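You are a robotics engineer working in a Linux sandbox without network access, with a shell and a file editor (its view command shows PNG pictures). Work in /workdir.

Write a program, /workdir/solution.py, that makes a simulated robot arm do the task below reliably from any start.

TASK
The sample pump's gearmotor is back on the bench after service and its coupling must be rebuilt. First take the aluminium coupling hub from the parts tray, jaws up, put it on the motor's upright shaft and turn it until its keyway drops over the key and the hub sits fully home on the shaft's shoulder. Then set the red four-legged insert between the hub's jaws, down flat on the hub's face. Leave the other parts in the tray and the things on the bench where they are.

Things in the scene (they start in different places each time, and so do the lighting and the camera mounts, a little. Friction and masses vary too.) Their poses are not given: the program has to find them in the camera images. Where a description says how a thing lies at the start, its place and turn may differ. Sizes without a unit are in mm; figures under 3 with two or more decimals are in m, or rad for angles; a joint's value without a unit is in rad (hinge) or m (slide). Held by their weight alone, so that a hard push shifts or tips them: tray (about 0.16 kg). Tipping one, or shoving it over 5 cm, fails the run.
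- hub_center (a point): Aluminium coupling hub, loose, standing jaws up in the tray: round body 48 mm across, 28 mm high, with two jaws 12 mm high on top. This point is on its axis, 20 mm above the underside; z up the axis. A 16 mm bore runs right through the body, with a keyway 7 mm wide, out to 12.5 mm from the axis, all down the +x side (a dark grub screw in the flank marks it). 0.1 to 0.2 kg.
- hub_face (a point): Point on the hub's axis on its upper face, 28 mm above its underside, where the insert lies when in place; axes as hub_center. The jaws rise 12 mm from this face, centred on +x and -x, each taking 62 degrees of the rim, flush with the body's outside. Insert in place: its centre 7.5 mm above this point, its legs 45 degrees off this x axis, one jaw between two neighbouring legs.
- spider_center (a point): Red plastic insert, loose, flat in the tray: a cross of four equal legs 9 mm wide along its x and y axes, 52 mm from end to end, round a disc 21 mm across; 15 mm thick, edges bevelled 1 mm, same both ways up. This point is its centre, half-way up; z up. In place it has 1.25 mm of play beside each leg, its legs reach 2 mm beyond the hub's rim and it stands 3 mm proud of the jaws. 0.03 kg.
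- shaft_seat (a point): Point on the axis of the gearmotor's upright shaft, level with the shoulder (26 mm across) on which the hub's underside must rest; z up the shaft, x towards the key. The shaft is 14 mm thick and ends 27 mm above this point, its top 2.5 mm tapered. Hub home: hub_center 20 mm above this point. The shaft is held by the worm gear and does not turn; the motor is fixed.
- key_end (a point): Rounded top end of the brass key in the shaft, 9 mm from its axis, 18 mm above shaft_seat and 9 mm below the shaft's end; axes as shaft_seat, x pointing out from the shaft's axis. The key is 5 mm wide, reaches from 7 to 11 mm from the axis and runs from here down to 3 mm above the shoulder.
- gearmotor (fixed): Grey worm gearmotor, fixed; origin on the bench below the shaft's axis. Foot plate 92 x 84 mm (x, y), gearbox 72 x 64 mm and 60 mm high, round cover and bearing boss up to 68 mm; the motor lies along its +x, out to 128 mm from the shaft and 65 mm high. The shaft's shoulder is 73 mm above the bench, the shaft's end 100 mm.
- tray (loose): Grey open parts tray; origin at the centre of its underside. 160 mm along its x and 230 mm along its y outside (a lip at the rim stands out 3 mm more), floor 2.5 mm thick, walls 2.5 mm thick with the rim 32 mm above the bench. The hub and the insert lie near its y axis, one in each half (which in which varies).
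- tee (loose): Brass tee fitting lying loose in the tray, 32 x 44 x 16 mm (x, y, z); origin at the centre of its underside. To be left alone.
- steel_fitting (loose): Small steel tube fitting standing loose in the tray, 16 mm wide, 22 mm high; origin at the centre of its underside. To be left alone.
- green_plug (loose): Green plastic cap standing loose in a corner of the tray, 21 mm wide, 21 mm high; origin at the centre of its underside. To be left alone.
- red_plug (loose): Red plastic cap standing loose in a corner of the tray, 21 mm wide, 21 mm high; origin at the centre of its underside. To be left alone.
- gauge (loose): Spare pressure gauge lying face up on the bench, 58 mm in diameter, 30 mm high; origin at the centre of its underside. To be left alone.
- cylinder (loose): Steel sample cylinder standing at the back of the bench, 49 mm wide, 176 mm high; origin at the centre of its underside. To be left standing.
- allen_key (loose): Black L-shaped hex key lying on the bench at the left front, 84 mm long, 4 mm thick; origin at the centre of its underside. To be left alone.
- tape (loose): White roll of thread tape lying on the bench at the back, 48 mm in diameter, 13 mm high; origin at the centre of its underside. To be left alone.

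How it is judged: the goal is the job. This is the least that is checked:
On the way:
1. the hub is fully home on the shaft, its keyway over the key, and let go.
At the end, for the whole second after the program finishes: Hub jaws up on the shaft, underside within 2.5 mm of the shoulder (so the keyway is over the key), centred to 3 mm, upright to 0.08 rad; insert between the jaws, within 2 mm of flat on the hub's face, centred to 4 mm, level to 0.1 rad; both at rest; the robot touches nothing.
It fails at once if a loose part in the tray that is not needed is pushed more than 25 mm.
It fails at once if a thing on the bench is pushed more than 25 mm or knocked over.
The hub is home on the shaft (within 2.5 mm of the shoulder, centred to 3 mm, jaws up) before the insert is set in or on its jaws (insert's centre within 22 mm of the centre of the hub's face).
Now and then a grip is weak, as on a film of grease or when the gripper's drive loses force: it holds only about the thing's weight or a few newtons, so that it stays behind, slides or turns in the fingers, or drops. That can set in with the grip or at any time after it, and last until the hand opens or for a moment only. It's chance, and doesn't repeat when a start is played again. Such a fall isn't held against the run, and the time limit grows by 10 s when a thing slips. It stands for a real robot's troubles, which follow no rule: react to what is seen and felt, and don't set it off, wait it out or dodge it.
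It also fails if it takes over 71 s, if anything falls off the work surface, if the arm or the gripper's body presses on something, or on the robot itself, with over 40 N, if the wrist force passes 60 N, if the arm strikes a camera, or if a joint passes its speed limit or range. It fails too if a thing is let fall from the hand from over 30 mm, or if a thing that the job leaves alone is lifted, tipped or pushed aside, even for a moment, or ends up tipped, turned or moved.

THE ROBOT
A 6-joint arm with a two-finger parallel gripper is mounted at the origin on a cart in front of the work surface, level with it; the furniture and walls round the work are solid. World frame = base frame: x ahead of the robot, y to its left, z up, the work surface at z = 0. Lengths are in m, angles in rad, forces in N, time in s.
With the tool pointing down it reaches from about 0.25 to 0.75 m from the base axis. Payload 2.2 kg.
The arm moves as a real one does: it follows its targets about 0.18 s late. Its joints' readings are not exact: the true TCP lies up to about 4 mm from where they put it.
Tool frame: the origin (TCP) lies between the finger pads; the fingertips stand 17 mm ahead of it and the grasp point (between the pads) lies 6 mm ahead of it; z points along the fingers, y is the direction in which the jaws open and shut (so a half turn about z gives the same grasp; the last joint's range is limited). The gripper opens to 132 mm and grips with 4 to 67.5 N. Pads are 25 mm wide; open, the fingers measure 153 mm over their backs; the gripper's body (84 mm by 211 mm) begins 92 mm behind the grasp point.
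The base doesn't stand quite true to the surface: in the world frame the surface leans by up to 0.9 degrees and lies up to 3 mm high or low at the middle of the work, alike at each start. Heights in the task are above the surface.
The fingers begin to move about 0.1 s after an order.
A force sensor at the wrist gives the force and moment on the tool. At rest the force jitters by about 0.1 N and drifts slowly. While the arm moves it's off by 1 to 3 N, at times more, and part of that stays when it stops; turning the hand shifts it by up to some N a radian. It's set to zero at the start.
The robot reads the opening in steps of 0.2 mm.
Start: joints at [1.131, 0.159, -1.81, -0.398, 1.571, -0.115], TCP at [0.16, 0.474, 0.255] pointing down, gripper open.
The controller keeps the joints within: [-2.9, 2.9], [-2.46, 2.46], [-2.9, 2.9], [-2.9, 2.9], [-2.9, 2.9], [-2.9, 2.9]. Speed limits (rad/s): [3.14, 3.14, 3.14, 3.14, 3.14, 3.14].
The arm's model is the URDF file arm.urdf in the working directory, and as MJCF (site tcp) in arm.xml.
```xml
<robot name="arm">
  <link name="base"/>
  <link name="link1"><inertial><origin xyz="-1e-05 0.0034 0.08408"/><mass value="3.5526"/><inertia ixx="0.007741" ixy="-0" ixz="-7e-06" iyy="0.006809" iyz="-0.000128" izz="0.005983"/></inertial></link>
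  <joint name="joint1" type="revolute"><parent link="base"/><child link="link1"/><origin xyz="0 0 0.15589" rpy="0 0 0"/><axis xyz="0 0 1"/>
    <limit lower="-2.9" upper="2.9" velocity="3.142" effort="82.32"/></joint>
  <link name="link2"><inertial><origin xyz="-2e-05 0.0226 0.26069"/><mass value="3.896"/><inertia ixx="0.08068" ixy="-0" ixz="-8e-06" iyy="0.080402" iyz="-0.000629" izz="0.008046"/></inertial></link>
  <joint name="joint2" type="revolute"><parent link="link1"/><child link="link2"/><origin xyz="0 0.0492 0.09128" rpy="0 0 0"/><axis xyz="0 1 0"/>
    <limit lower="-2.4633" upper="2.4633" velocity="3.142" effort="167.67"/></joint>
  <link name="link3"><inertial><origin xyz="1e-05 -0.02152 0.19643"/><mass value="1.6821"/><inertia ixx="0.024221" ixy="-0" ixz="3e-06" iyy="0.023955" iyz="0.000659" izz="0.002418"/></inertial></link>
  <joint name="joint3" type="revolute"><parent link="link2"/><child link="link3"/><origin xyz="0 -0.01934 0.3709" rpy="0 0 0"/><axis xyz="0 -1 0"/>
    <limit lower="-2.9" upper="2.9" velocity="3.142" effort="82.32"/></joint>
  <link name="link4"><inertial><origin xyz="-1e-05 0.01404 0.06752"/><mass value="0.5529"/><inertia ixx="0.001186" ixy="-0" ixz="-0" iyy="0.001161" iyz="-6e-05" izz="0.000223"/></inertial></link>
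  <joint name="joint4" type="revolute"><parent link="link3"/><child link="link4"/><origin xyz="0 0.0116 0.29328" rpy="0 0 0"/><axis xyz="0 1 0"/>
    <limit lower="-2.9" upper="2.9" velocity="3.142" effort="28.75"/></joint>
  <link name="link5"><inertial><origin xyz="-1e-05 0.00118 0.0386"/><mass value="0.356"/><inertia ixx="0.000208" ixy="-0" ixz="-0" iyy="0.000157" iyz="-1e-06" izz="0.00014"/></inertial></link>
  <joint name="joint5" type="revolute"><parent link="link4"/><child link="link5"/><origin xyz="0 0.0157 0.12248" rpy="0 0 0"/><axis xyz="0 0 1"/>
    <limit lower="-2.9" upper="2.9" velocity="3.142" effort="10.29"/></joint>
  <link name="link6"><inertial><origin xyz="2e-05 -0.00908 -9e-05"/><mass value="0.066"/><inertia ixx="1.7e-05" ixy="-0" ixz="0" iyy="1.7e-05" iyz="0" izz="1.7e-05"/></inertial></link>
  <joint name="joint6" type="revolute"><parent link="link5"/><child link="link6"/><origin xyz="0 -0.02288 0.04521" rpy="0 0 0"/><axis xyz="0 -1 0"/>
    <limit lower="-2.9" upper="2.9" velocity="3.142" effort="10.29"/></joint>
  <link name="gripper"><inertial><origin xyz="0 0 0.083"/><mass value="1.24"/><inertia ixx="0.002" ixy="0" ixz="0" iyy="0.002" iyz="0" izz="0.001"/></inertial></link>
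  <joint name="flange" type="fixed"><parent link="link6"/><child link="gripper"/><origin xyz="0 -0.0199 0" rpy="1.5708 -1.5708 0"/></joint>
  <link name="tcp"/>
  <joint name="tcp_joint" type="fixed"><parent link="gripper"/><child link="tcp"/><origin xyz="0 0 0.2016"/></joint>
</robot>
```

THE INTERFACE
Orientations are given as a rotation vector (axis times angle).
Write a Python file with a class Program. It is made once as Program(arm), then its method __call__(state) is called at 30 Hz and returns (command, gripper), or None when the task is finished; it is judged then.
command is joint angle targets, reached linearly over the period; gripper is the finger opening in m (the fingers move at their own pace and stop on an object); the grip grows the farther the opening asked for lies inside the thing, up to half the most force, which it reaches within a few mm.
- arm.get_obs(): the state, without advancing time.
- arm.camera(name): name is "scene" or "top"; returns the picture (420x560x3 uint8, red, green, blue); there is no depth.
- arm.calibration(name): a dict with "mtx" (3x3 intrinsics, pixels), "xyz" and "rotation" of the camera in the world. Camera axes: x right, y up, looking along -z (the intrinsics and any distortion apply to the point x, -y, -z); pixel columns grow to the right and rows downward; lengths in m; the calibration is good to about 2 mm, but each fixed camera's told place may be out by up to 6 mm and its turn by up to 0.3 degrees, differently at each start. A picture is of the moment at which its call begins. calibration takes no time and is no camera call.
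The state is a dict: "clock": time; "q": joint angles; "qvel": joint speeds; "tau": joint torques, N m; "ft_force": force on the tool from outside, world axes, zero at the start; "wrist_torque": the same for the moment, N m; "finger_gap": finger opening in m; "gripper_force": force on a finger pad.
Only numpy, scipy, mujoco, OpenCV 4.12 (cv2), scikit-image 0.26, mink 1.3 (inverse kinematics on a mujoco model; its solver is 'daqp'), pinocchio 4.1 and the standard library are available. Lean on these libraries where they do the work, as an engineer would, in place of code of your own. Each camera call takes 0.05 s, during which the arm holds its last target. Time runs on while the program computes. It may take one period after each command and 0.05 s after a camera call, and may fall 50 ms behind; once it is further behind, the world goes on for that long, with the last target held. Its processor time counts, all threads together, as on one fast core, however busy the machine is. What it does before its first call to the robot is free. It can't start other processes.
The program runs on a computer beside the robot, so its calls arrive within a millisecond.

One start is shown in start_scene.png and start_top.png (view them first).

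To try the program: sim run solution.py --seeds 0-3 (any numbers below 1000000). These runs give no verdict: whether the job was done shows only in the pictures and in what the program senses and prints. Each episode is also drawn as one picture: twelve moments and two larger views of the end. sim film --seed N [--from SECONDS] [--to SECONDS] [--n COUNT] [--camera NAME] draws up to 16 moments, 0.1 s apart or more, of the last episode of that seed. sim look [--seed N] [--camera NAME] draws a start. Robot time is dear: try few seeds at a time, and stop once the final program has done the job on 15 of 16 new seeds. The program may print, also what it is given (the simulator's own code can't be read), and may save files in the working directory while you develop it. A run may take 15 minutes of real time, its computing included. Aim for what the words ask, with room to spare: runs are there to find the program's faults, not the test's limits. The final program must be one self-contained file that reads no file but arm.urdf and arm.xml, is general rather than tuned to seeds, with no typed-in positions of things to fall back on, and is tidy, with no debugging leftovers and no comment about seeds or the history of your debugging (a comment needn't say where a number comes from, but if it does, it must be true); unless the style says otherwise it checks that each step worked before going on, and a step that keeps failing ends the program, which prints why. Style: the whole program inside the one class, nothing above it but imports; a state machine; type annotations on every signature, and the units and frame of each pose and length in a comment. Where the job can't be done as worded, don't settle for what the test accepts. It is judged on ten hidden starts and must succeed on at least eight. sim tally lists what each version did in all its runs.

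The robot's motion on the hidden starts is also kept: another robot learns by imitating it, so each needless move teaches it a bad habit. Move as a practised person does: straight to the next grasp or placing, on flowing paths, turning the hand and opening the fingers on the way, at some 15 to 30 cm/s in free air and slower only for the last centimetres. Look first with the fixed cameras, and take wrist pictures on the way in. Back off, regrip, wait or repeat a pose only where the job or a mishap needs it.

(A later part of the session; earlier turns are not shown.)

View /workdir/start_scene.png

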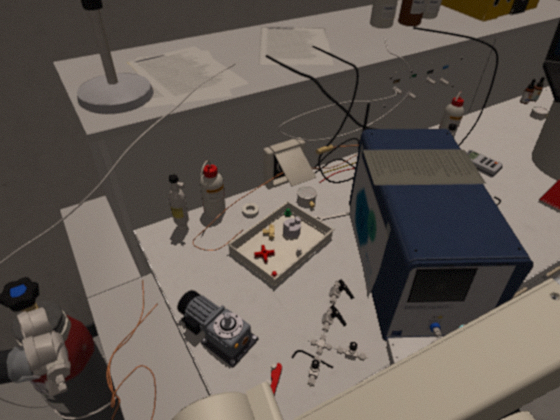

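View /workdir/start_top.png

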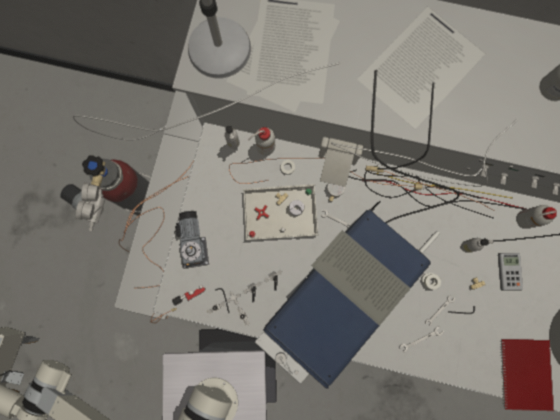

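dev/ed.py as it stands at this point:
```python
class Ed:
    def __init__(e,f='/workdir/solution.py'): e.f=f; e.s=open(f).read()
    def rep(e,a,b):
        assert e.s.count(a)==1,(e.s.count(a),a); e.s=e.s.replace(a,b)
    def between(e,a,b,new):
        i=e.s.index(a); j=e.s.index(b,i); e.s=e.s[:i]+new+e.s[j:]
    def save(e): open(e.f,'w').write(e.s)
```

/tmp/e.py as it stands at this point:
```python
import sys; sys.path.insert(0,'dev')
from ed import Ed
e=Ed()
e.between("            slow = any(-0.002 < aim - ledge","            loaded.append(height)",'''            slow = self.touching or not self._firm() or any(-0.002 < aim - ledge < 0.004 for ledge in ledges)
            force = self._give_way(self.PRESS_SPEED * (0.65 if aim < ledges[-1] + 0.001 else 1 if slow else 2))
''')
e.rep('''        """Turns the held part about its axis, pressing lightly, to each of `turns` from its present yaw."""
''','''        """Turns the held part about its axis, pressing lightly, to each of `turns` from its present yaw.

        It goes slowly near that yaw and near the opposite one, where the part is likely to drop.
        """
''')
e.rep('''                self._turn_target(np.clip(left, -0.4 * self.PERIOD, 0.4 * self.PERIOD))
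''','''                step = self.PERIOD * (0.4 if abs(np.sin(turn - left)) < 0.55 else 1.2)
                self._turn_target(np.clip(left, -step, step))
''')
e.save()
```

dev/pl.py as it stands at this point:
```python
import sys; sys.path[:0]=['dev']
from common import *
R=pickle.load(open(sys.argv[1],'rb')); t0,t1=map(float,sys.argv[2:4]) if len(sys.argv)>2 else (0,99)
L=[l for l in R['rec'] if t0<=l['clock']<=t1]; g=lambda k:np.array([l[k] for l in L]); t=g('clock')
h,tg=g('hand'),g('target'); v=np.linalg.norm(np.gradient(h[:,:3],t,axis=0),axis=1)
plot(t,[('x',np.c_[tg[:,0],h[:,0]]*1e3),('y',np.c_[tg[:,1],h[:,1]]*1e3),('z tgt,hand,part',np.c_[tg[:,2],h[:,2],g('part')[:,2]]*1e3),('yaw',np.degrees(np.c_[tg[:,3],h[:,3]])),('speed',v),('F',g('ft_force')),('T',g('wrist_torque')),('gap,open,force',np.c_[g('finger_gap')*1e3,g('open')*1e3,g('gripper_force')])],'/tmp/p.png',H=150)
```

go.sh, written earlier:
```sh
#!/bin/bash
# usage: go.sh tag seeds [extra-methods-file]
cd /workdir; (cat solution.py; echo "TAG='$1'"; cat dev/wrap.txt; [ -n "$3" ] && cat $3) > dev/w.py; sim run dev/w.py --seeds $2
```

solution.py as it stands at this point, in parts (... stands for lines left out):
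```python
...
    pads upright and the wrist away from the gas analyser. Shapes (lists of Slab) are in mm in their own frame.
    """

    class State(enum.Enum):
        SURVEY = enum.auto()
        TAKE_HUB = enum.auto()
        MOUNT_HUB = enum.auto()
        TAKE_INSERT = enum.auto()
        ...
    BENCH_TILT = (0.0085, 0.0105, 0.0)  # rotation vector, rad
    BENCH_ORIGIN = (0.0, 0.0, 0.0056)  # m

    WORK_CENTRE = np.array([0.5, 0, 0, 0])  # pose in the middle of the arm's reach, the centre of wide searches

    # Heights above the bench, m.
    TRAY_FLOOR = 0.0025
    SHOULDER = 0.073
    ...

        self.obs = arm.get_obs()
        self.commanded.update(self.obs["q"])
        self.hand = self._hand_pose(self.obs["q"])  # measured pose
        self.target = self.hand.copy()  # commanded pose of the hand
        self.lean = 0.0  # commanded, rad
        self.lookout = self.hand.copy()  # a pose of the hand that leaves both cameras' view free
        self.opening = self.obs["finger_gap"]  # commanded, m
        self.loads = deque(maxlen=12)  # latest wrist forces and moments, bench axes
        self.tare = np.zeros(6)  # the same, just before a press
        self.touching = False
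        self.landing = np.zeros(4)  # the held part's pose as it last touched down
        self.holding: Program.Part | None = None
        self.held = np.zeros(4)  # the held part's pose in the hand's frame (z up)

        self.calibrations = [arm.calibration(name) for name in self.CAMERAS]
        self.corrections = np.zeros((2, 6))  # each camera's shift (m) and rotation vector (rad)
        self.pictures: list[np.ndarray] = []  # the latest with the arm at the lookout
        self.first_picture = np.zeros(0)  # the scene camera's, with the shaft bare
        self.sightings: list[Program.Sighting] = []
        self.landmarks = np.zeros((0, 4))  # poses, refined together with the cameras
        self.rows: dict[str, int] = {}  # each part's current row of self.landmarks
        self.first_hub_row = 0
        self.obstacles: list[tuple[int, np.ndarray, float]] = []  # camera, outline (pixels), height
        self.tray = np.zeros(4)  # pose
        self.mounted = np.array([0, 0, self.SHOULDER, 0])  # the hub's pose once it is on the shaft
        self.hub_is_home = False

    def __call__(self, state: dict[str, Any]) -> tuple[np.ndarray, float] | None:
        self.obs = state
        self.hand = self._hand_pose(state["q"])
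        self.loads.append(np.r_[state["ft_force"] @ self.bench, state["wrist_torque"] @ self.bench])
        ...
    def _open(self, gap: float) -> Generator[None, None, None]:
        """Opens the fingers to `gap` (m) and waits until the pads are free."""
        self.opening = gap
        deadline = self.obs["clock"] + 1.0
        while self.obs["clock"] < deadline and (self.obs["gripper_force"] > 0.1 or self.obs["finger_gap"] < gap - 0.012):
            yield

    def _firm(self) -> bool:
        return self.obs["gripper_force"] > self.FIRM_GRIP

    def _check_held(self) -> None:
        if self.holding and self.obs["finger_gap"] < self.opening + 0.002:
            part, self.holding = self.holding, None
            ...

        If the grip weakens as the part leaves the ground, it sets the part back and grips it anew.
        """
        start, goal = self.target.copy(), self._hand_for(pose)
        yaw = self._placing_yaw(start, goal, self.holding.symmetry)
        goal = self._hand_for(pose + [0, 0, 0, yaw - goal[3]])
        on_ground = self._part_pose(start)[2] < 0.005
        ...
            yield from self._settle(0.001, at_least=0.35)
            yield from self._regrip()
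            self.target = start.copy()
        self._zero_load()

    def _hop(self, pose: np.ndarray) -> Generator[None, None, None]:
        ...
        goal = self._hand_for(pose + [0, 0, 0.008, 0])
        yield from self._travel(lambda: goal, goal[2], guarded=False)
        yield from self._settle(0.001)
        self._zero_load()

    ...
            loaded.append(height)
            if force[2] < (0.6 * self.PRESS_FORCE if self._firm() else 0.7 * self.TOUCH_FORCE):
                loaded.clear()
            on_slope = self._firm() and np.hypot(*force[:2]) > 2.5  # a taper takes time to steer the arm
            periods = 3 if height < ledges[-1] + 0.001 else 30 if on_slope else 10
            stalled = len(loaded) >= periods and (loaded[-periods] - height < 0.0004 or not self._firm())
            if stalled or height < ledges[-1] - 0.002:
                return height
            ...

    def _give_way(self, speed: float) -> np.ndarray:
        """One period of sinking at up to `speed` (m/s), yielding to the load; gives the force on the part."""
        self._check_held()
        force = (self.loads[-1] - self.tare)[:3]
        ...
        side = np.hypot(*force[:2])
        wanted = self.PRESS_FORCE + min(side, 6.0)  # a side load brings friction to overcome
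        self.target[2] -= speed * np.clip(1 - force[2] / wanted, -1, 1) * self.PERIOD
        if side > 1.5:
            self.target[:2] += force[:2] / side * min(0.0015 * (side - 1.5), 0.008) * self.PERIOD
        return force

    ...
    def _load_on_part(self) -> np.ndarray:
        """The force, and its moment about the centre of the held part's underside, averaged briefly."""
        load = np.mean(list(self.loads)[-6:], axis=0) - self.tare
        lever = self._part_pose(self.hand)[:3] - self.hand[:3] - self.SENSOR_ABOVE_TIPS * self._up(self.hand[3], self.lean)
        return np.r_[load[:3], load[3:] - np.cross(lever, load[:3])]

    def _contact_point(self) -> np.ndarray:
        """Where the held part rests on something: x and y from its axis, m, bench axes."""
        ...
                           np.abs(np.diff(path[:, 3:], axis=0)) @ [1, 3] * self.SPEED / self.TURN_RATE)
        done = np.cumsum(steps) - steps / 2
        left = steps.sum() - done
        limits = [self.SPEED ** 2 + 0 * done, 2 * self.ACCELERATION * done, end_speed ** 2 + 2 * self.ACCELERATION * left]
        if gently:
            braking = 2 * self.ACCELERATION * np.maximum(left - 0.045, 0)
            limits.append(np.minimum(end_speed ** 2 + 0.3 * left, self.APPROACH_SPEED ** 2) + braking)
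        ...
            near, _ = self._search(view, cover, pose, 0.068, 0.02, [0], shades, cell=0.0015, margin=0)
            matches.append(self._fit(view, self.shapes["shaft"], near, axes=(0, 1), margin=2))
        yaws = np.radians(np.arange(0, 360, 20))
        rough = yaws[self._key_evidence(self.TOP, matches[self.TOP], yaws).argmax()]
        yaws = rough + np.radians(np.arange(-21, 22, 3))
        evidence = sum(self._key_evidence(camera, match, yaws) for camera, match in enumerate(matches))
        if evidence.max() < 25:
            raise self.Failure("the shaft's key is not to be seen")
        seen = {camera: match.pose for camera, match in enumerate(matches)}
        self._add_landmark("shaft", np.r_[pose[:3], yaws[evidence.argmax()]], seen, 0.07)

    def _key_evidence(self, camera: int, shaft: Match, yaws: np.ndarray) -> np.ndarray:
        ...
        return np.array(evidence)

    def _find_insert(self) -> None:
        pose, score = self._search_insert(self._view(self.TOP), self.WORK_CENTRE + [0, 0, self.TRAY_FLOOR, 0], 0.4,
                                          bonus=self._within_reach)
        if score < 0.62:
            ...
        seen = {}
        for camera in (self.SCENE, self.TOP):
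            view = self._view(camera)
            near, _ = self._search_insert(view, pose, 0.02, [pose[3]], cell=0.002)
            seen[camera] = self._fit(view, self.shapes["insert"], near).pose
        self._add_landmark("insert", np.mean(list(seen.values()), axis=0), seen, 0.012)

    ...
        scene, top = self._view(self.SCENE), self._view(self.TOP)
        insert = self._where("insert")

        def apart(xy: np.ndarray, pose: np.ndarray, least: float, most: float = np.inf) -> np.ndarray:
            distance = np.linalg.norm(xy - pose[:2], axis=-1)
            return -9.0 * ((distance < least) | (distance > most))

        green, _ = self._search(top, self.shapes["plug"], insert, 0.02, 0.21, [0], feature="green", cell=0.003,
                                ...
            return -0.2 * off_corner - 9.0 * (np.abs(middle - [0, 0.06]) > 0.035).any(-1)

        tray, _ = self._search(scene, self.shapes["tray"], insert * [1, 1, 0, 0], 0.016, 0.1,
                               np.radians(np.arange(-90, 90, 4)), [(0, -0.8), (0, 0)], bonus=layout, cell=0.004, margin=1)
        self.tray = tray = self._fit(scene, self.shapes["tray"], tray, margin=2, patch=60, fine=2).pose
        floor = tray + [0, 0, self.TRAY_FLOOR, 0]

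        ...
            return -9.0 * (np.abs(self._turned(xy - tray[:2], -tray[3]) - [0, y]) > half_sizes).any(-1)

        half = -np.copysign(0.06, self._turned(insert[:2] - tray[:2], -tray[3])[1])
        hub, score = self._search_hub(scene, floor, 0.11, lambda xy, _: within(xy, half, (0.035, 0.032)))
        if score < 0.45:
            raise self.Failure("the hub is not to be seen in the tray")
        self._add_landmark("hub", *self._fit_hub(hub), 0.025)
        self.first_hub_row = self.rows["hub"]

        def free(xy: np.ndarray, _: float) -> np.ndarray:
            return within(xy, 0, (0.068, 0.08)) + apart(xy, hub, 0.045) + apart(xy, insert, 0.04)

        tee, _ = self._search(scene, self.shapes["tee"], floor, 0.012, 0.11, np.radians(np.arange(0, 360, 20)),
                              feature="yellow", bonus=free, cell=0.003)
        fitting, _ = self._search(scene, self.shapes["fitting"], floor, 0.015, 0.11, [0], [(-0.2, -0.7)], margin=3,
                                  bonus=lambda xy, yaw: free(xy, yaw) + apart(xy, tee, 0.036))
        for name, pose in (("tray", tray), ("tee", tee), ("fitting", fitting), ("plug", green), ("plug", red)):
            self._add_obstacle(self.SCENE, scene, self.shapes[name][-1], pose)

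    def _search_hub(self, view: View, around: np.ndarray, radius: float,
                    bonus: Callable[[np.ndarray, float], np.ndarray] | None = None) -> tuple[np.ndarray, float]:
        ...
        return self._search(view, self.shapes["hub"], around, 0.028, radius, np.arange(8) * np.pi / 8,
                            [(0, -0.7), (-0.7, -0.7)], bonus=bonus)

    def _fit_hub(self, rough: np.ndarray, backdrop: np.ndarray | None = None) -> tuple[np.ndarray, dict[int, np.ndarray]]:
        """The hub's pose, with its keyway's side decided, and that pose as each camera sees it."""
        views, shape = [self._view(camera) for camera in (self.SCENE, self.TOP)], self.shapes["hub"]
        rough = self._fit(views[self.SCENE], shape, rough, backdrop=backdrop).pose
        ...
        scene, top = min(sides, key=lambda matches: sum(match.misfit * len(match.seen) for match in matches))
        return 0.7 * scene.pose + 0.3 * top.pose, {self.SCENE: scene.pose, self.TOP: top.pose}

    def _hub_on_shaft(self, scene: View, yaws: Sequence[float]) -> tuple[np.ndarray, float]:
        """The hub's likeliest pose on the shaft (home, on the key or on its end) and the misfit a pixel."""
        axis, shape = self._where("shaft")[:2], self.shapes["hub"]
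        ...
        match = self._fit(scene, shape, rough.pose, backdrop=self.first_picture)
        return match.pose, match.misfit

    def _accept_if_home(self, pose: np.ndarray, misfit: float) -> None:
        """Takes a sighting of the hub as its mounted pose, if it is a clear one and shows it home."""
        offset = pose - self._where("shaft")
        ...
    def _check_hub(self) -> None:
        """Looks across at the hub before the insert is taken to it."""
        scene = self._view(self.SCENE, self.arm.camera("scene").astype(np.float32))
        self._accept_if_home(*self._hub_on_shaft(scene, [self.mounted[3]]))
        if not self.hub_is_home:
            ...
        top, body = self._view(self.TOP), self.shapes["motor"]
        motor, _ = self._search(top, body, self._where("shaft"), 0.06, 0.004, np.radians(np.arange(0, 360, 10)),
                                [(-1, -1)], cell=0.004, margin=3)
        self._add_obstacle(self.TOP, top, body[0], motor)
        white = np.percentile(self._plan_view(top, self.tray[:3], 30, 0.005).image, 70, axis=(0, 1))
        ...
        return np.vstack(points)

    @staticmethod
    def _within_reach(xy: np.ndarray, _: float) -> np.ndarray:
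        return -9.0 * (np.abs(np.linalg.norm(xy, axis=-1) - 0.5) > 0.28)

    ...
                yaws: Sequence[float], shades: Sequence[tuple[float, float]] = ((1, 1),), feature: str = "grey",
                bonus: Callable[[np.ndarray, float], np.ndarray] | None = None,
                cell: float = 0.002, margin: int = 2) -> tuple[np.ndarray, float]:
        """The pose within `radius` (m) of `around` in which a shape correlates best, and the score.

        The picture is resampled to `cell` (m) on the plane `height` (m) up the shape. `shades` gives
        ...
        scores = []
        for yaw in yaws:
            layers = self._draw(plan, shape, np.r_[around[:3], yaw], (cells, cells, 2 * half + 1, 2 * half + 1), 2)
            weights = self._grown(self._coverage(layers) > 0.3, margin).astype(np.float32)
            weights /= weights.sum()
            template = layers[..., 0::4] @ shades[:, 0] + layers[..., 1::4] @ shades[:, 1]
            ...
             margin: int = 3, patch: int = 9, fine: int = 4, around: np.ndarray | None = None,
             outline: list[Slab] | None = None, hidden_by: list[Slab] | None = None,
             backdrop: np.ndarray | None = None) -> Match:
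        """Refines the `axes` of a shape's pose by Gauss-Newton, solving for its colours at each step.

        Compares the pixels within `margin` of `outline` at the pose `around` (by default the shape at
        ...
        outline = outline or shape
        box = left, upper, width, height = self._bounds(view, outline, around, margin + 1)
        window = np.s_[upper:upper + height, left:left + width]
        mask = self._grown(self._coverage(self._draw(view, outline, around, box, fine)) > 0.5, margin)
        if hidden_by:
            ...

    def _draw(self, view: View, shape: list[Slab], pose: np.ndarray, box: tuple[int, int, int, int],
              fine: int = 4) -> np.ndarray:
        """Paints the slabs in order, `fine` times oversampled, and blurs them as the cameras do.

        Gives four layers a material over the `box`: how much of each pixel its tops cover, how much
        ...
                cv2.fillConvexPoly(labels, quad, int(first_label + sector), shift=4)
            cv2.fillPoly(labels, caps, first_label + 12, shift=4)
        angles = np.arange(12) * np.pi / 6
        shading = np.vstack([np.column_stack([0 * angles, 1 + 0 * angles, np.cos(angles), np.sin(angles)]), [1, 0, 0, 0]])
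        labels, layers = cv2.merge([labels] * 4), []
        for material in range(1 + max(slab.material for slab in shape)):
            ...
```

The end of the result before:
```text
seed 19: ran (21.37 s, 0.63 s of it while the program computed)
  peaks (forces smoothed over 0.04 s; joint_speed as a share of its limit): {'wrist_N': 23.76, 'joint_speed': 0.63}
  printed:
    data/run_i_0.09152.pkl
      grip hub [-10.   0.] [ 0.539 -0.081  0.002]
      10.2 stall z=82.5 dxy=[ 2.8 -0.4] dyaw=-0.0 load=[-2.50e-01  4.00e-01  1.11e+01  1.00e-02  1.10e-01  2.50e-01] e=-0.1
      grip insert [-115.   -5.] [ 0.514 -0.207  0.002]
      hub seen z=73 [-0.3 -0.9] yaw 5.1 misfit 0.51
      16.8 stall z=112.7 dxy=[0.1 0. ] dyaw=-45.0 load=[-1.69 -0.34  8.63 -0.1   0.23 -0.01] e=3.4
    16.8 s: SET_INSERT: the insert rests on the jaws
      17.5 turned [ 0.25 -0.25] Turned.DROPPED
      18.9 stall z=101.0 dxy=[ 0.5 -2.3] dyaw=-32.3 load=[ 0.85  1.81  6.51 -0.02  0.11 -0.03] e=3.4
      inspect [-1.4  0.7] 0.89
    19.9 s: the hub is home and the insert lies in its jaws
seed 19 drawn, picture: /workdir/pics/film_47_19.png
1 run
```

```bash
cd /workdir && cat > /tmp/e.py <<'EOF'
import sys; sys.path.insert(0,'dev')
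from ed import Ed
e=Ed()
e.between("            on_slope = self._firm() and","            stalled = len(loaded)",'''            twist = self._load_on_part()[5]
            if abs(twist) > 0.1:
                self._turn_target(np.clip(twist, -0.3, 0.3) * self.PERIOD)
            steered = self._firm() and (np.hypot(*force[:2]) > 2.5 or abs(twist) > 0.1)  # the arm is slow to follow
            periods = 3 if height < ledges[-1] + 0.001 else 30 if steered else 10
''')
e.save()
EOF
python /tmp/e.py; dev/go.sh i 19 dev/f3.txt; python dev/pl.py data/run_i_0.09152.pkl 7.5 12
```

View /tmp/p.png

```text
seed 19: ran (20.62 s, 0.59 s of it while the program computed)
  peaks (forces smoothed over 0.04 s; joint_speed as a share of its limit): {'wrist_N': 17.11, 'joint_speed': 0.63}
  printed:
    data/run_i_0.09152.pkl
      grip hub [-10.   0.] [ 0.539 -0.081  0.002]
      11.2 stall z=72.9 dxy=[ 4.3 -0.2] dyaw=6.7 load=[ 0.88  4.72  4.71 -0.    0.11  0.03] e=-0.1
      grip insert [-115.   -5.] [ 0.514 -0.207  0.002]
      hub seen z=73 [0.5 0.8] yaw -19.0 misfit 0.53
      18.1 stall z=101.0 dxy=[ 0.2 -0.3] dyaw=-45.0 load=[-2.28 -5.01  5.85 -0.05  0.05  0.05] e=3.4
      inspect [-0.7  2.1] 0.8
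    19.2 s: the hub is home and the insert lies in its jaws
seed 19 drawn, picture: /workdir/pics/film_48_19.png
1 run
```

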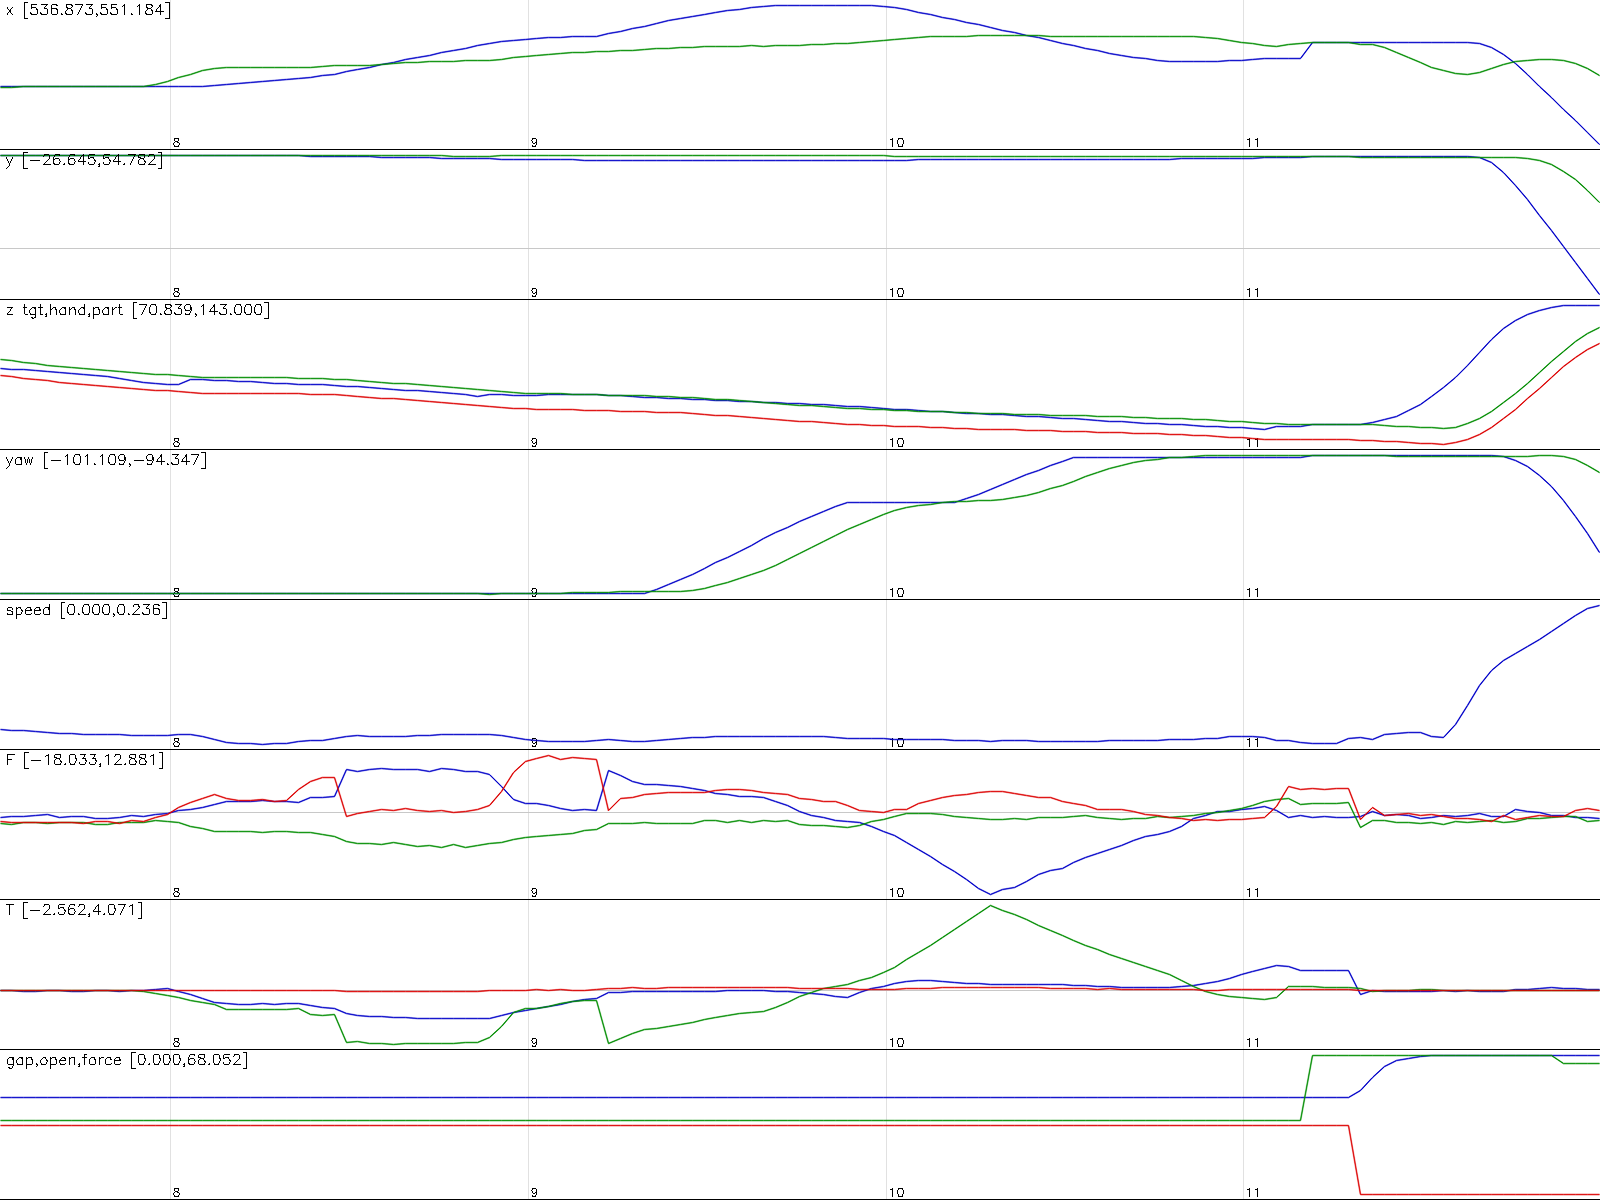

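```bash
cd /workdir && cat > /tmp/e.py <<'EOF'
import sys; sys.path.insert(0,'dev')
from ed import Ed
e=Ed()
e.rep("        if side > 1.5:\n","        if side > 1.5 and (self.target - self.hand)[:2] @ force[:2] / side < 0.0025:\n")
e.save()
EOF
python /tmp/e.py; awk 'length>120{print FILENAME": "FNR": "length}' solution.py; python -m pyflakes solution.py 2>&1 | head; sed -n 17,32p solution.py; sed -n 195,330p solution.py; grep -n "landing\|first_hub_row\|on_ground" solution.py
```

```text
solution.py: 237: 121
solution.py: 440: 121
solution.py: 550: 123
solution.py: 574: 122
solution.py: 762: 122
solution.py: 793: 122
solution.py: 1088: 122

class Program:
    """Rebuilds the gearmotor's coupling: the hub onto the keyed shaft, then the insert into its jaws.

    The parts are found by fitting drawn models of them to both fixed cameras' pictures. On the way
    to the tray the scene camera also sights the fingers, which ties the cameras to the arm. The
    last millimetres of each fit are made by feel.

    Frames and units. Unless a comment says otherwise, lengths are in m, angles in rad, forces in N,
    moments in N m and times in s, all in the bench frame: the world frame tilted so that the work
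    surface is z = 0. A pose is (x, y, z, yaw) in that frame. A part's pose is that of the centre of
    its underside. The hand's frame has its origin between the fingertips, x along the tool's x and
    z towards the wrist. Its pose leaves out its lean: a tilt about y, towards +x, which keeps the
    pads upright and the wrist away from the gas analyser. Shapes (lists of Slab) are in mm in their own frame.
    """

    # ---------------------------------------------------------------- state machine

    def _run(self) -> Generator[None, None, None]:
        """Runs each state's handler, which yields once a period and returns the next state."""
        try:
            while self.state is not self.State.DONE:
                try:
                    self.state = yield from self.handlers[self.state]()
                except self.Mishap as mishap:
                    self._note(str(mishap))
                    self.state = self.State.LOOK_AGAIN
            print(f"{self.obs['clock']:.1f} s: the hub is home and the insert lies in its jaws")
        except self.Failure as failure:
            print(f"{self.obs['clock']:.1f} s: stopped in {self.state.name}: {failure}")

    def _note(self, mishap: str) -> None:
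        """Reports a mishap and gives up on a state that keeps having them."""
        print(f"{self.obs['clock']:.1f} s: {self.state.name}: {mishap}")
        self.mishaps[self.state] += 1
        if self.mishaps[self.state] >= self.MAX_MISHAPS:
            raise self.Failure("this step keeps failing")

    def _survey(self) -> Generator[None, None, State]:
        self._take_pictures()
        self.first_picture = self.pictures[self.SCENE]
        self._find_shaft()
        self._find_insert()
        self._find_tray_and_hub()
        self._find_tall_things()
        yield
        return self.State.TAKE_HUB

    def _take_hub(self) -> Generator[None, None, State]:
        turn = self._where("shaft")[3] - self._where("hub")[3]
        yaw, lean = self._choose_grip(self.HUB, np.radians(np.arange(-180, 180, 10)), turn)
        yield from self._reach(self.HUB, yaw, lean, sightings=[0.36, 0.25, 0.14, 0.07])
        yield from self._grip(self.HUB)
        return self.State.MOUNT_HUB

    def _mount_hub(self) -> Generator[None, None, State]:
        shaft = self._where("shaft")
        yield from self._carry(np.r_[shaft[:2], self.SHAFT_END + 0.005, shaft[3]])
        while (height := (yield from self._press((self.SHAFT_END, self.KEY_END, self.SHOULDER)))) > self.KEY_END - 0.006:
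            if not self._firm():
                self._note("the hub slides in the fingers")
                yield from self._regrip()
            elif height > self.SHAFT_END - 0.004:
                self._note("the bore missed the shaft")
                towards = self._contact_point()
                yield from self._hop(self._part_pose(self.hand) + np.r_[0.0025 * towards / np.hypot(*towards), 0, 0])
            else:
                self._note("the keyway missed the key")
                side = np.copysign(0.55, self._load_on_part()[5])
                half_turn = np.copysign(np.pi + 0.55, self._wrist_angle(self.hand))
                if (yield from self._turn_pressed((side, -side, half_turn))) is self.Turned.HELD:
                    break
        self.hub_is_home = self._firm() and abs(height - self.SHOULDER) < 0.0015
        self.mounted = np.r_[self.landing[:2], self.SHOULDER, self._part_pose(self.hand)[3]]
        yield from self._let_go()
        return self.State.TAKE_INSERT

    def _take_insert(self) -> Generator[None, None, State]:
        insert = self._where("insert")
        yaws = self._wrap(insert[3] + np.arange(4) * np.pi / 2)
        yaw, lean = self._choose_grip(self.INSERT, yaws, self.mounted[3] + np.pi / 4 - insert[3])
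        yield from self._reach(self.INSERT, yaw, lean, sightings=[])
        if insert[2] < self.SHOULDER:
            self._check_hub()
        yield from self._grip(self.INSERT)
        self.held[3] = 0.0  # the pads square the insert's legs to the hand
        return self.State.SET_INSERT

    def _set_insert(self) -> Generator[None, None, State]:
        yield from self._carry(np.r_[self.mounted[:2], self.JAW_TOP + 0.005, self.mounted[3] + np.pi / 4])
        centre = self._part_pose(self.target)
        shifts = itertools.cycle(0.0025 * np.array([(1, 0), (-1, 0), (0, 1), (0, -1)]))
        while (yield from self._press((self.JAW_TOP, self.HUB_FACE))) > self.JAW_TOP - 0.004:
            self._note("the insert rests on the jaws")
            if not self._firm():
                yield from self._regrip()
                continue
            outcome = yield from self._turn_pressed((0.25, -0.25))
            if outcome is self.Turned.HELD:
                break
            if outcome is self.Turned.FREE:
                yield from self._hop(np.r_[centre[:2] + next(shifts), self.JAW_TOP, centre[3]])
        yield from self._let_go()
        return self.State.INSPECT

    def _inspect(self) -> Generator[None, None, State]:
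        clear = np.r_[self.target[:2], self.JAW_TOP + 0.1, self.target[3]]
        yield from self._travel(lambda: clear, clear[2], gently=False)
        yield from self._settle(0.01)
        view = self._view(self.SCENE, self.arm.camera("scene").astype(np.float32))
        pose, score = self._search(view, self.shapes["coupling"], self.mounted, 0.043, 0.015, [self.mounted[3]],
                                   [(1, 1), (0, 0)], feature="red", cell=0.0007, margin=10)
        if score < 0.65 or np.linalg.norm(pose[:2] - self.mounted[:2]) > 0.003:
            raise self.Mishap("the insert is not seen to lie in the jaws")
        return self.State.DONE

    def _look_again(self) -> Generator[None, None, State]:
        """After a mishap: clears the cameras' view, finds the parts anew and picks up the job."""
        if self.holding:
            yield from self._hop(self._part_pose(self.hand) + [0, 0, 0.01, 0])
            return self.State.MOUNT_HUB if self.holding is self.HUB else self.State.SET_INSERT
        self.target = self.hand.copy()
        yield from self._travel(lambda: self.lookout, self.JAW_TOP + 0.06, lean=0.0, gently=False)
        yield from self._settle(0.01)
        self._take_pictures()
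        if not self.hub_is_home:
            self._find_hub_again()
        self._find_insert_again()
        if not self.hub_is_home:
            return self.State.TAKE_HUB
        offset = self._where("insert")[:3] - np.r_[self.mounted[:2], self.HUB_FACE]
        seated = np.hypot(*offset[:2]) < 0.0035 and offset[2] < 0.002
        return self.State.DONE if seated else self.State.TAKE_INSERT

    # ---------------------------------------------------------------- handling

    def _choose_grip(self, part: Part, yaws: np.ndarray, turn: float) -> tuple[float, float]:
        """Picks the hand's yaw, from `yaws`, and its lean: room all round, little turning, little lean.

        `turn` is how far the part has to be turned between here and its place on the shaft.
        """
        shaft, obstacles = self._where("shaft"), self._obstacle_points(part)
        options = []
        for yaw in yaws:
            grip = self._grip_pose(part, yaw, 0.0)
            place = np.r_[shaft[:2], self.SHAFT_END, yaw + turn]
            place[3] = self._placing_yaw(grip, place, part.symmetry)
            now, taking, placing = (self._wrist_angle(hand) for hand in (self.target, grip, place))
            if abs(taking) > self.WRIST_RANGE:
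                continue
            turning = abs(taking - now) + abs(placing - taking) + 10 * max(abs(placing) - 2.1, 0)
            for lean in self.LEANS:
168:        self.landing = np.zeros(4)  # the held part's pose as it last touched down
179:        self.first_hub_row = 0
252:        self.mounted = np.r_[self.landing[:2], self.SHOULDER, self._part_pose(self.hand)[3]]
459:        on_ground = self._part_pose(start)[2] < 0.005
462:                if on_ground and not self._firm() and self.hand[2] < start[2] + 0.025:
518:            self.landing = self._part_pose(self.hand)
775:        self.first_hub_row = self.rows["hub"]
846:        places = [(self.landmarks[self.first_hub_row], 0.01, lambda xy, _: 0.1),
```

```bash
cd /workdir && cat > /tmp/e.py <<'EOF'
import sys; sys.path.insert(0,'dev')
from ed import Ed
e=Ed()
e.between("    Frames and units. Unless",'    """\n\n    class State','''    Frames and units. Unless a comment says otherwise, lengths are in m, angles in rad, forces in N,
    moments in N m and times in s, all in the bench frame: the world frame tilted so that the work
    surface is z = 0. A pose is (x, y, z, yaw) in that frame; a height is a z. A part's pose is that
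    of the centre of its underside. The hand's frame has its origin between the fingertips, x along
    the tool's x and z towards the wrist. The hand's pose leaves out its lean: a tilt about its y,
    towards its +x, which keeps the pads upright and takes the wrist away from the gas analyser.
    Shapes (lists of Slab) are in mm in their own frame.
''')
e.rep("    WORK_CENTRE = np.array([0.5, 0, 0, 0])  # pose in the middle of the arm's reach, the centre of wide searches\n",
      "    WORK_CENTRE = np.array([0.5, 0, 0, 0])  # m, bench frame; wide searches centre on the arm's reach\n")
e.rep("    # Heights above the bench, m.","    # Heights, m, bench frame.")
e.rep("""        self.hand = self._hand_pose(self.obs["q"])  # measured pose
        self.target = self.hand.copy()  # commanded pose of the hand
        self.lean = 0.0  # commanded, rad
        self.lookout = self.hand.copy()  # a pose of the hand that leaves both cameras' view free
""","""        self.hand = self._hand_pose(self.obs["q"])  # measured pose; m and rad, bench frame
        self.target = self.hand.copy()  # commanded pose of the hand, likewise
        self.lookout = self.hand.copy()  # a pose of the hand that leaves both cameras' view free, likewise
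        self.lean = 0.0  # commanded, rad
""")
e.rep("# the held part's pose as it last touched down","# the held part's pose when it last hung free; m and rad, bench frame")
e.rep("# the held part's pose in the hand's frame (z up)","# the held part's pose; m and rad, hand's frame without the lean")
e.rep("# poses, refined together with the cameras","# poses, refined with the cameras; m and rad, bench frame")
e.rep("# camera, outline (pixels), height","# camera, outline (pixels), height (m)")
e.rep("        self.tray = np.zeros(4)  # pose\n","        self.tray = np.zeros(4)  # pose; m and rad, bench frame\n")
e.rep("# the hub's pose once it is on the shaft","# the hub's pose once it is on the shaft, likewise")
e.rep("# each camera's shift (m) and rotation vector (rad)","# each camera's shift (m) and rotation vector (rad), bench axes")
def doc(sig_start,text):
    i=e.s.index("    def "+sig_start); j=e.s.index(":\n",e.s.index(") ->",i))+2
    if e.s[j:].lstrip().startswith('"""'):
        a=e.s.index('"""',j); b=e.s.index('"""',a+3)+4; e.s=e.s[:j]+e.s[b:]
    lines=text.split("\n")
    body='        """'+lines[0]+('"""\n' if len(lines)==1 else "\n"+"".join(("        "+l if l else "")+"\n" for l in lines[1:])+'        """\n')
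    e.s=e.s[:j]+body+e.s[j:]
doc("__call__(","One control period: gives the joint targets (rad) and the opening (m), or None at the end.")
doc("_survey(","Finds everything in one picture from each camera, before the arm moves.")
doc("_take_hub(","Grips the hub across its body.")
doc("_mount_hub(","Lowers the hub onto the shaft, keyway over the key, and feels for the way if it stops short.")
doc("_take_insert(","Grips the insert by the ends of two opposite legs, once the hub is known to be home.")
doc("_set_insert(","Lowers the insert between the jaws, and feels for the way if it lands on them.")
doc("_inspect(","Lifts the hand clear and checks in the scene camera that the insert lies in the jaws.")
doc("_choose_grip(","Picks the hand's yaw, from `yaws`, and its lean (rad): room all round, little turning, little lean.\n\n`turn` (rad) is how far the part has to be turned between here and its place on the shaft.")
doc("_grip_pose(","The hand's pose (m, bench frame) round a part; higher with a lean, which dips the tips' corners.")
doc("_room(","Distances (m) from `obstacles` of the fingers, opened for `width` (m), the body and the wrist.\n\nThe pose `hand` and the points `obstacles` are in m in the bench frame.")
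doc("_placing_yaw(","The hand's yaw at `goal`, give or take `symmetry` (rad), that turns the wrist least from `start`.\n\nBoth are poses of the hand; m and rad, bench frame.")
doc("_let_go(","Opens the fingers where the hand is.")
doc("_check_held(","Notices that the fingers have closed on nothing.")
doc("_carry(","Takes the held part to `pose` (m, bench frame), give or take its symmetry; arrives sinking slowly.\n\nIf the grip weakens as the part leaves the ground, it sets the part back and grips it anew.")
doc("_hop(","Lifts the held part off what it touches, to 8 mm above `pose` (m, bench frame).")
doc("_zero_load(","Takes the present load as that of the part hanging free.")
doc("_press(","Lowers the held part until it comes to rest and gives its height (m, bench frame).\n\nIt goes slowly where it may land: at the `ledges`, heights from the top one down to its seat.")
doc("_turn_pressed(","Turns the held part about its axis, pressing lightly, to each of `turns` (rad) from its present yaw.\n\nIt goes slowly near that yaw and near the opposite one, where the part is likely to drop.")
doc("_turn_target(","Turns the target by `turn` (rad) about the held part's axis.")
doc("_load_on_part(","The force, and its moment about the centre of the held part's underside; bench axes, smoothed.")
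doc("_travel(","Moves the hand up, across at `height` or more and down to the pose `goal()` (m, bench frame).\n\nThe goal may shift a little on the way. The hand takes up `lean` (rad), if given, as it turns,\nand arrives at `end_speed` (m/s). `gently` slows the last 45 mm: only then does the servo work\noff the error that friction leaves. `guarded` stops the hand at a knock.")
doc("_path(","Poses, each with a lean, along a rounded arch from `start` to `goal`; m and rad, bench frame.\n\nThe arch reaches `height` (m). The hand turns while it moves across.")
doc("_joints(","Joint angles that put the hand at `pose` (m, bench frame) with `lean` (rad).")
doc("_hand_pose(","The hand's pose (m, bench frame) at these joint angles; its yaw runs on past a half turn.")
doc("_wrist_angle(","The last joint's angle with the hand at `pose` (m, bench frame), 57 mm beside the arm's plane.")
doc("_part_pose(","The held part's pose with the hand at the pose `hand`; m and rad, bench frame.")
doc("_hand_for(","The hand's pose with the held part at the pose `part`; m and rad, bench frame.")
doc("_key_evidence(","For each yaw (rad), how well a brass key explains the colour that the plain shaft's fit left over.")
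doc("_find_insert(","Finds the insert in the top camera and measures it in both.")
doc("_search_insert(","The insert's rough pose within `radius` of the pose `around` (m, bench frame), and its score.")
doc("_search_hub(","The upright hub's rough pose within `radius` of the pose `around` (m, bench frame), and its score.")
doc("_fit_hub(","The hub's pose (m, bench frame) with its keyway's side decided, and that pose as each camera sees it.")
doc("_hub_on_shaft(","The hub's likeliest pose (m, bench frame) on the shaft, home or not, and its misfit.")
doc("_accept_if_home(","Takes a seen pose (m, bench frame) as the mounted hub's, if the fit is good and shows it home.")
doc("_add_obstacle(","Keeps the top edge of a slab at `pose` (m, bench frame) in pixels, to follow the camera's corrections.")
doc("_within_reach(","A search bonus that rules out the places `xy` (m, bench frame) that the arm can't reach.")
doc("_where(","The pose (m, bench frame) in which a part was last seen; the shaft's has the key's yaw and z = 0.")
doc("_add_landmark(","Records a part at about `pose`, with its pose as each camera has `seen` it; m, bench frame.\n\nThe features that the cameras go by lie `height` (m) up its axis.")
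doc("_bounds(","Left, top, width and height, in pixels, of the box round a shape at `pose` (m, bench frame).")
doc("_coverage(","How much of each pixel a drawn shape covers.")
doc("_box(","A rectangle, mm, symmetric about the x axis.")
doc("_arc(","Points on a circle of `radius` (mm), from `start` to `end` in degrees.")
doc("_turned(","Points, in any unit, turned about the origin by `yaw` (rad).")
e.rep('''        """The pose within `radius` (m) of `around` in which a shape correlates best, and the score.''','''        """The pose within `radius` of `around` (m, bench frame) in which a shape correlates best, and the score.''')
e.rep('''        """Refines the `axes` of a shape's pose by Gauss-Newton, solving for its colours at each step.''','''        """Refines the `axes` of a shape's pose (m, the view's frame), solving for its colours at each step.''')
e.rep('''        """Paints the slabs in order, `fine` times oversampled, and blurs them as the cameras do.''','''        """Paints the slabs at `pose` (m, the view's frame) in order, `fine` times oversampled, and blurs them.''')
e.rep('''        def apart(xy: np.ndarray, pose: np.ndarray, least: float, most: float = np.inf) -> np.ndarray:
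''','''        def apart(xy: np.ndarray, pose: np.ndarray, least: float, most: float = np.inf) -> np.ndarray:
            """Rules out all but a ring about `pose`; m, bench frame."""
''')
e.rep('''        def free(xy: np.ndarray, _: float) -> np.ndarray:
''','''        def free(xy: np.ndarray, _: float) -> np.ndarray:
            """Rules out all but the tray's floor beside the hub and the insert; m, bench frame."""
''')
e.rep("""        while (height := (yield from self._press((self.SHAFT_END, self.KEY_END, self.SHOULDER)))) > self.KEY_END - 0.006:
""","""        ledges = (self.SHAFT_END, self.KEY_END, self.SHOULDER)
        while (height := (yield from self._press(ledges))) > self.KEY_END - 0.006:
""")
e.rep("        if insert[2] < self.SHOULDER:\n","        if insert[2] < self.SHOULDER:  # otherwise the insert and the hand hide the hub\n")
e.rep("""self.JAW_TOP + 0.06, lean=0.0, gently=False)""","""self.JAW_TOP + 0.06, lean=0.0, gently=False, guarded=False)""")
e.rep("""        while self.obs["clock"] < deadline and (self.obs["gripper_force"] > 0.1 or self.obs["finger_gap"] < gap - 0.012):
            yield
""","""        while self.obs["gripper_force"] > 0.1 or self.obs["finger_gap"] < gap - 0.012:
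            if self.obs["clock"] > deadline:
                raise self.Failure("the fingers do not open")
            yield
""")
e.rep("        deadline = self.obs[\"clock\"] + 1.0\n        while self.obs[\"gripper_force\"]","        deadline = self.obs[\"clock\"] + 3.0\n        while self.obs[\"gripper_force\"]")
e.rep("""        lever = self._part_pose(self.hand)[:3] - self.hand[:3] - self.SENSOR_ABOVE_TIPS * self._up(self.hand[3], self.lean)
        return np.r_[load[:3], load[3:] - np.cross(lever, load[:3])]
""","""        sensor = self.hand[:3] + self.SENSOR_ABOVE_TIPS * self._up(self.hand[3], self.lean)
        return np.r_[load[:3], load[3:] - np.cross(self._part_pose(self.hand)[:3] - sensor, load[:3])]
""")
e.rep("""        limits = [self.SPEED ** 2 + 0 * done, 2 * self.ACCELERATION * done, end_speed ** 2 + 2 * self.ACCELERATION * left]
""","""        limits = [np.full_like(done, self.SPEED ** 2), 2 * self.ACCELERATION * done,
                  end_speed ** 2 + 2 * self.ACCELERATION * left]  # on the speed squared
""")
e.rep("""                               np.radians(np.arange(-90, 90, 4)), [(0, -0.8), (0, 0)], bonus=layout, cell=0.004, margin=1)""",
"""                               np.radians(np.arange(-90, 90, 4)), [(0, -0.8), (0, 0)],
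                               bonus=layout, cell=0.004, margin=1)""")
e.rep("""    def _fit_hub(self, rough: np.ndarray, backdrop: np.ndarray | None = None) -> tuple""","""    def _fit_hub(self, rough: np.ndarray,
                 backdrop: np.ndarray | None = None) -> tuple""")
e.rep("""        shading = np.vstack([np.column_stack([0 * angles, 1 + 0 * angles, np.cos(angles), np.sin(angles)]), [1, 0, 0, 0]])""",
"""        shading = np.vstack([np.c_[np.zeros(12), np.ones(12), np.cos(angles), np.sin(angles)], [1, 0, 0, 0]])""")
e.save()
EOF
python /tmp/e.py; awk 'length>120{print FILENAME": "FNR": "length}' solution.py; python - <<'EOF'
import ast
t=ast.parse(open('/workdir/solution.py').read())
print([type(n).__name__ for n in t.body])
src=open('/workdir/solution.py').read()
for n in ast.walk(t):
    if isinstance(n,ast.FunctionDef):
        if n.returns is None or any(a.annotation is None for a in n.args.args if a.arg!='self'): print('unannotated',n.name)
        if src.count(n.name)<2: print('unused',n.name)
for n in t.body[-1].body:
    if isinstance(n,ast.Assign):
        for x in ast.walk(n.targets[0]):
            if isinstance(x,ast.Name) and 'self.'+x.id not in src: print('unused const',x.id)
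EOF
sed -n 425,570p solution.py
```

```text
['ImportFrom', 'Import', 'Import', 'Import', 'ImportFrom', 'ImportFrom', 'ImportFrom', 'Import', 'Import', 'Import', 'Import', 'ImportFrom', 'ImportFrom', 'ClassDef']
unused __init__
unused __call__
        self.target = self.hand.copy()
        yield from self._open(part.width + 0.005)
        yield from self._close(part)

    def _close(self, part: Part) -> Generator[None, None, None]:
        """Closes the fingers, and again if the grip is weak; checks that the part is between them."""
        while True:
            deadline = self.obs["clock"] + 0.8
            while not self._firm() and self.obs["clock"] < deadline:
                self.opening = max(self.opening - 0.08 * self.PERIOD, part.width - self.SQUEEZE)
                yield
            self.opening = part.width - self.SQUEEZE
            if abs(self.obs["finger_gap"] - part.width) > 0.003:
                yield from self._open(part.width + 2 * self.FINGER_PLAY)
                raise self.Mishap(f"the fingers did not close on the {part.name}")
            if self._firm():
                self.holding = part
                return
            self._note("the grip is weak")
            yield from self._open(part.width + 0.005)

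    def _let_go(self) -> Generator[None, None, None]:
        """Opens the fingers where the hand is."""
        part, self.holding = self.holding, None
        self.target = self.hand.copy()
        yield from self._open(part.width + 0.02)

    def _open(self, gap: float) -> Generator[None, None, None]:
        """Opens the fingers to `gap` (m) and waits until the pads are free."""
        self.opening = gap
        deadline = self.obs["clock"] + 3.0
        while self.obs["gripper_force"] > 0.1 or self.obs["finger_gap"] < gap - 0.012:
            if self.obs["clock"] > deadline:
                raise self.Failure("the fingers do not open")
            yield

    def _firm(self) -> bool:
        return self.obs["gripper_force"] > self.FIRM_GRIP

    def _check_held(self) -> None:
        """Notices that the fingers have closed on nothing."""
        if self.holding and self.obs["finger_gap"] < self.opening + 0.002:
            part, self.holding = self.holding, None
            raise self.Mishap(f"the {part.name} slipped out of the fingers")

    def _carry(self, pose: np.ndarray) -> Generator[None, None, None]:
        """Takes the held part to `pose` (m, bench frame), give or take its symmetry; arrives sinking slowly.

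        If the grip weakens as the part leaves the ground, it sets the part back and grips it anew.
        """
        start, goal = self.target.copy(), self._hand_for(pose)
        yaw = self._placing_yaw(start, goal, self.holding.symmetry)
        goal = self._hand_for(pose + [0, 0, 0, yaw - goal[3]])
        on_ground = self._part_pose(start)[2] < 0.005
        while True:
            for _ in self._travel(lambda: goal, goal[2] + 0.04, end_speed=self.PRESS_SPEED):
                if on_ground and not self._firm() and self.hand[2] < start[2] + 0.025:
                    break
                yield
            else:
                break
            self._note("the grip weakens at the lift")
            self.target = start.copy()
            yield from self._settle(0.001, at_least=0.35)
            yield from self._regrip()
            self.target = start.copy()
        self._zero_load()

    def _hop(self, pose: np.ndarray) -> Generator[None, None, None]:
        """Lifts the held part off what it touches, to 8 mm above `pose` (m, bench frame)."""
        goal = self._hand_for(pose + [0, 0, 0.008, 0])
        yield from self._travel(lambda: goal, goal[2], guarded=False)
        yield from self._settle(0.001)
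        self._zero_load()

    def _zero_load(self) -> None:
        """Takes the present load as that of the part hanging free."""
        self.tare = np.mean(list(self.loads)[-4:], axis=0)
        self.touching = False

    def _press(self, ledges: Sequence[float]) -> Generator[None, None, float]:
        """Lowers the held part until it comes to rest and gives its height (m, bench frame).

        It goes slowly where it may land: at the `ledges`, heights from the top one down to its seat.
        """
        loaded = []  # its heights since it last came under load
        while True:
            height, aim = self._part_pose(self.hand)[2], self._part_pose(self.target)[2]
            if height > ledges[0] + 0.001 and abs(self.loads[-1][2] - self.tare[2]) < 1.5:
                self.tare += 0.3 * (self.loads[-1] - self.tare)
            slow = self.touching or not self._firm() or any(-0.002 < aim - ledge < 0.004 for ledge in ledges)
            force = self._give_way(self.PRESS_SPEED * (0.65 if aim < ledges[-1] + 0.001 else 1 if slow else 2))
            loaded.append(height)
            if force[2] < (0.6 * self.PRESS_FORCE if self._firm() else 0.7 * self.TOUCH_FORCE):
                loaded.clear()
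            twist = self._load_on_part()[5]
            if abs(twist) > 0.1:
                self._turn_target(np.clip(twist, -0.3, 0.3) * self.PERIOD)
            steered = self._firm() and (np.hypot(*force[:2]) > 2.5 or abs(twist) > 0.1)  # the arm is slow to follow
            periods = 3 if height < ledges[-1] + 0.001 else 30 if steered else 10
            stalled = len(loaded) >= periods and (loaded[-periods] - height < 0.0004 or not self._firm())
            if stalled or height < ledges[-1] - 0.002:
                return height
            yield

    def _give_way(self, speed: float) -> np.ndarray:
        """One period of sinking at up to `speed` (m/s), yielding to the load; gives the force on the part."""
        self._check_held()
        force = (self.loads[-1] - self.tare)[:3]
        if force[2] > self.TOUCH_FORCE and not self.touching:
            self.target[2] = max(self.target[2], self.hand[2] - 0.001)  # the arm lags: drop the lead
        self.touching = force[2] > (0.5 if self.touching else 1.0) * self.TOUCH_FORCE
        if not self.touching:
            self.landing = self._part_pose(self.hand)
        side = np.hypot(*force[:2])
        wanted = self.PRESS_FORCE + min(side, 6.0)  # a side load brings friction to overcome
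        self.target[2] -= speed * np.clip(1 - force[2] / wanted, -1, 1) * self.PERIOD
        if side > 1.5 and (self.target - self.hand)[:2] @ force[:2] / side < 0.0025:
            self.target[:2] += force[:2] / side * min(0.0015 * (side - 1.5), 0.008) * self.PERIOD
        return force

    def _turn_pressed(self, turns: Sequence[float]) -> Generator[None, None, Turned]:
        """Turns the held part about its axis, pressing lightly, to each of `turns` (rad) from its present yaw.

        It goes slowly near that yaw and near the opposite one, where the part is likely to drop.
        """
        start, wrist = self._part_pose(self.hand), self._wrist_angle(self.hand)
        for turn in np.clip(turns, wrist - self.WRIST_RANGE, wrist + self.WRIST_RANGE):
            while abs(left := start[3] + turn - self._part_pose(self.target)[3]) > 1e-6:
                step = self.PERIOD * (0.4 if abs(np.sin(turn - left)) < 0.55 else 1.2)
                self._turn_target(np.clip(left, -step, step))
                self._give_way(self.PRESS_SPEED)
                dropped = self._part_pose(self.hand)[2] < start[2] - 0.0025
                if dropped or abs(self._load_on_part()[5]) > self.HOLDING_MOMENT:
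                    self._turn_target(self.hand[3] - self.target[3])
                    return self.Turned.DROPPED if dropped else self.Turned.HELD
                yield
        return self.Turned.FREE

    def _turn_target(self, turn: float) -> None:
        """Turns the target by `turn` (rad) about the held part's axis."""
        self.target = self._hand_for(self._part_pose(self.target) + [0, 0, 0, turn])

    def _load_on_part(self) -> np.ndarray:
        """The force, and its moment about the centre of the held part's underside; bench axes, smoothed."""
        load = np.mean(list(self.loads)[-6:], axis=0) - self.tare
```

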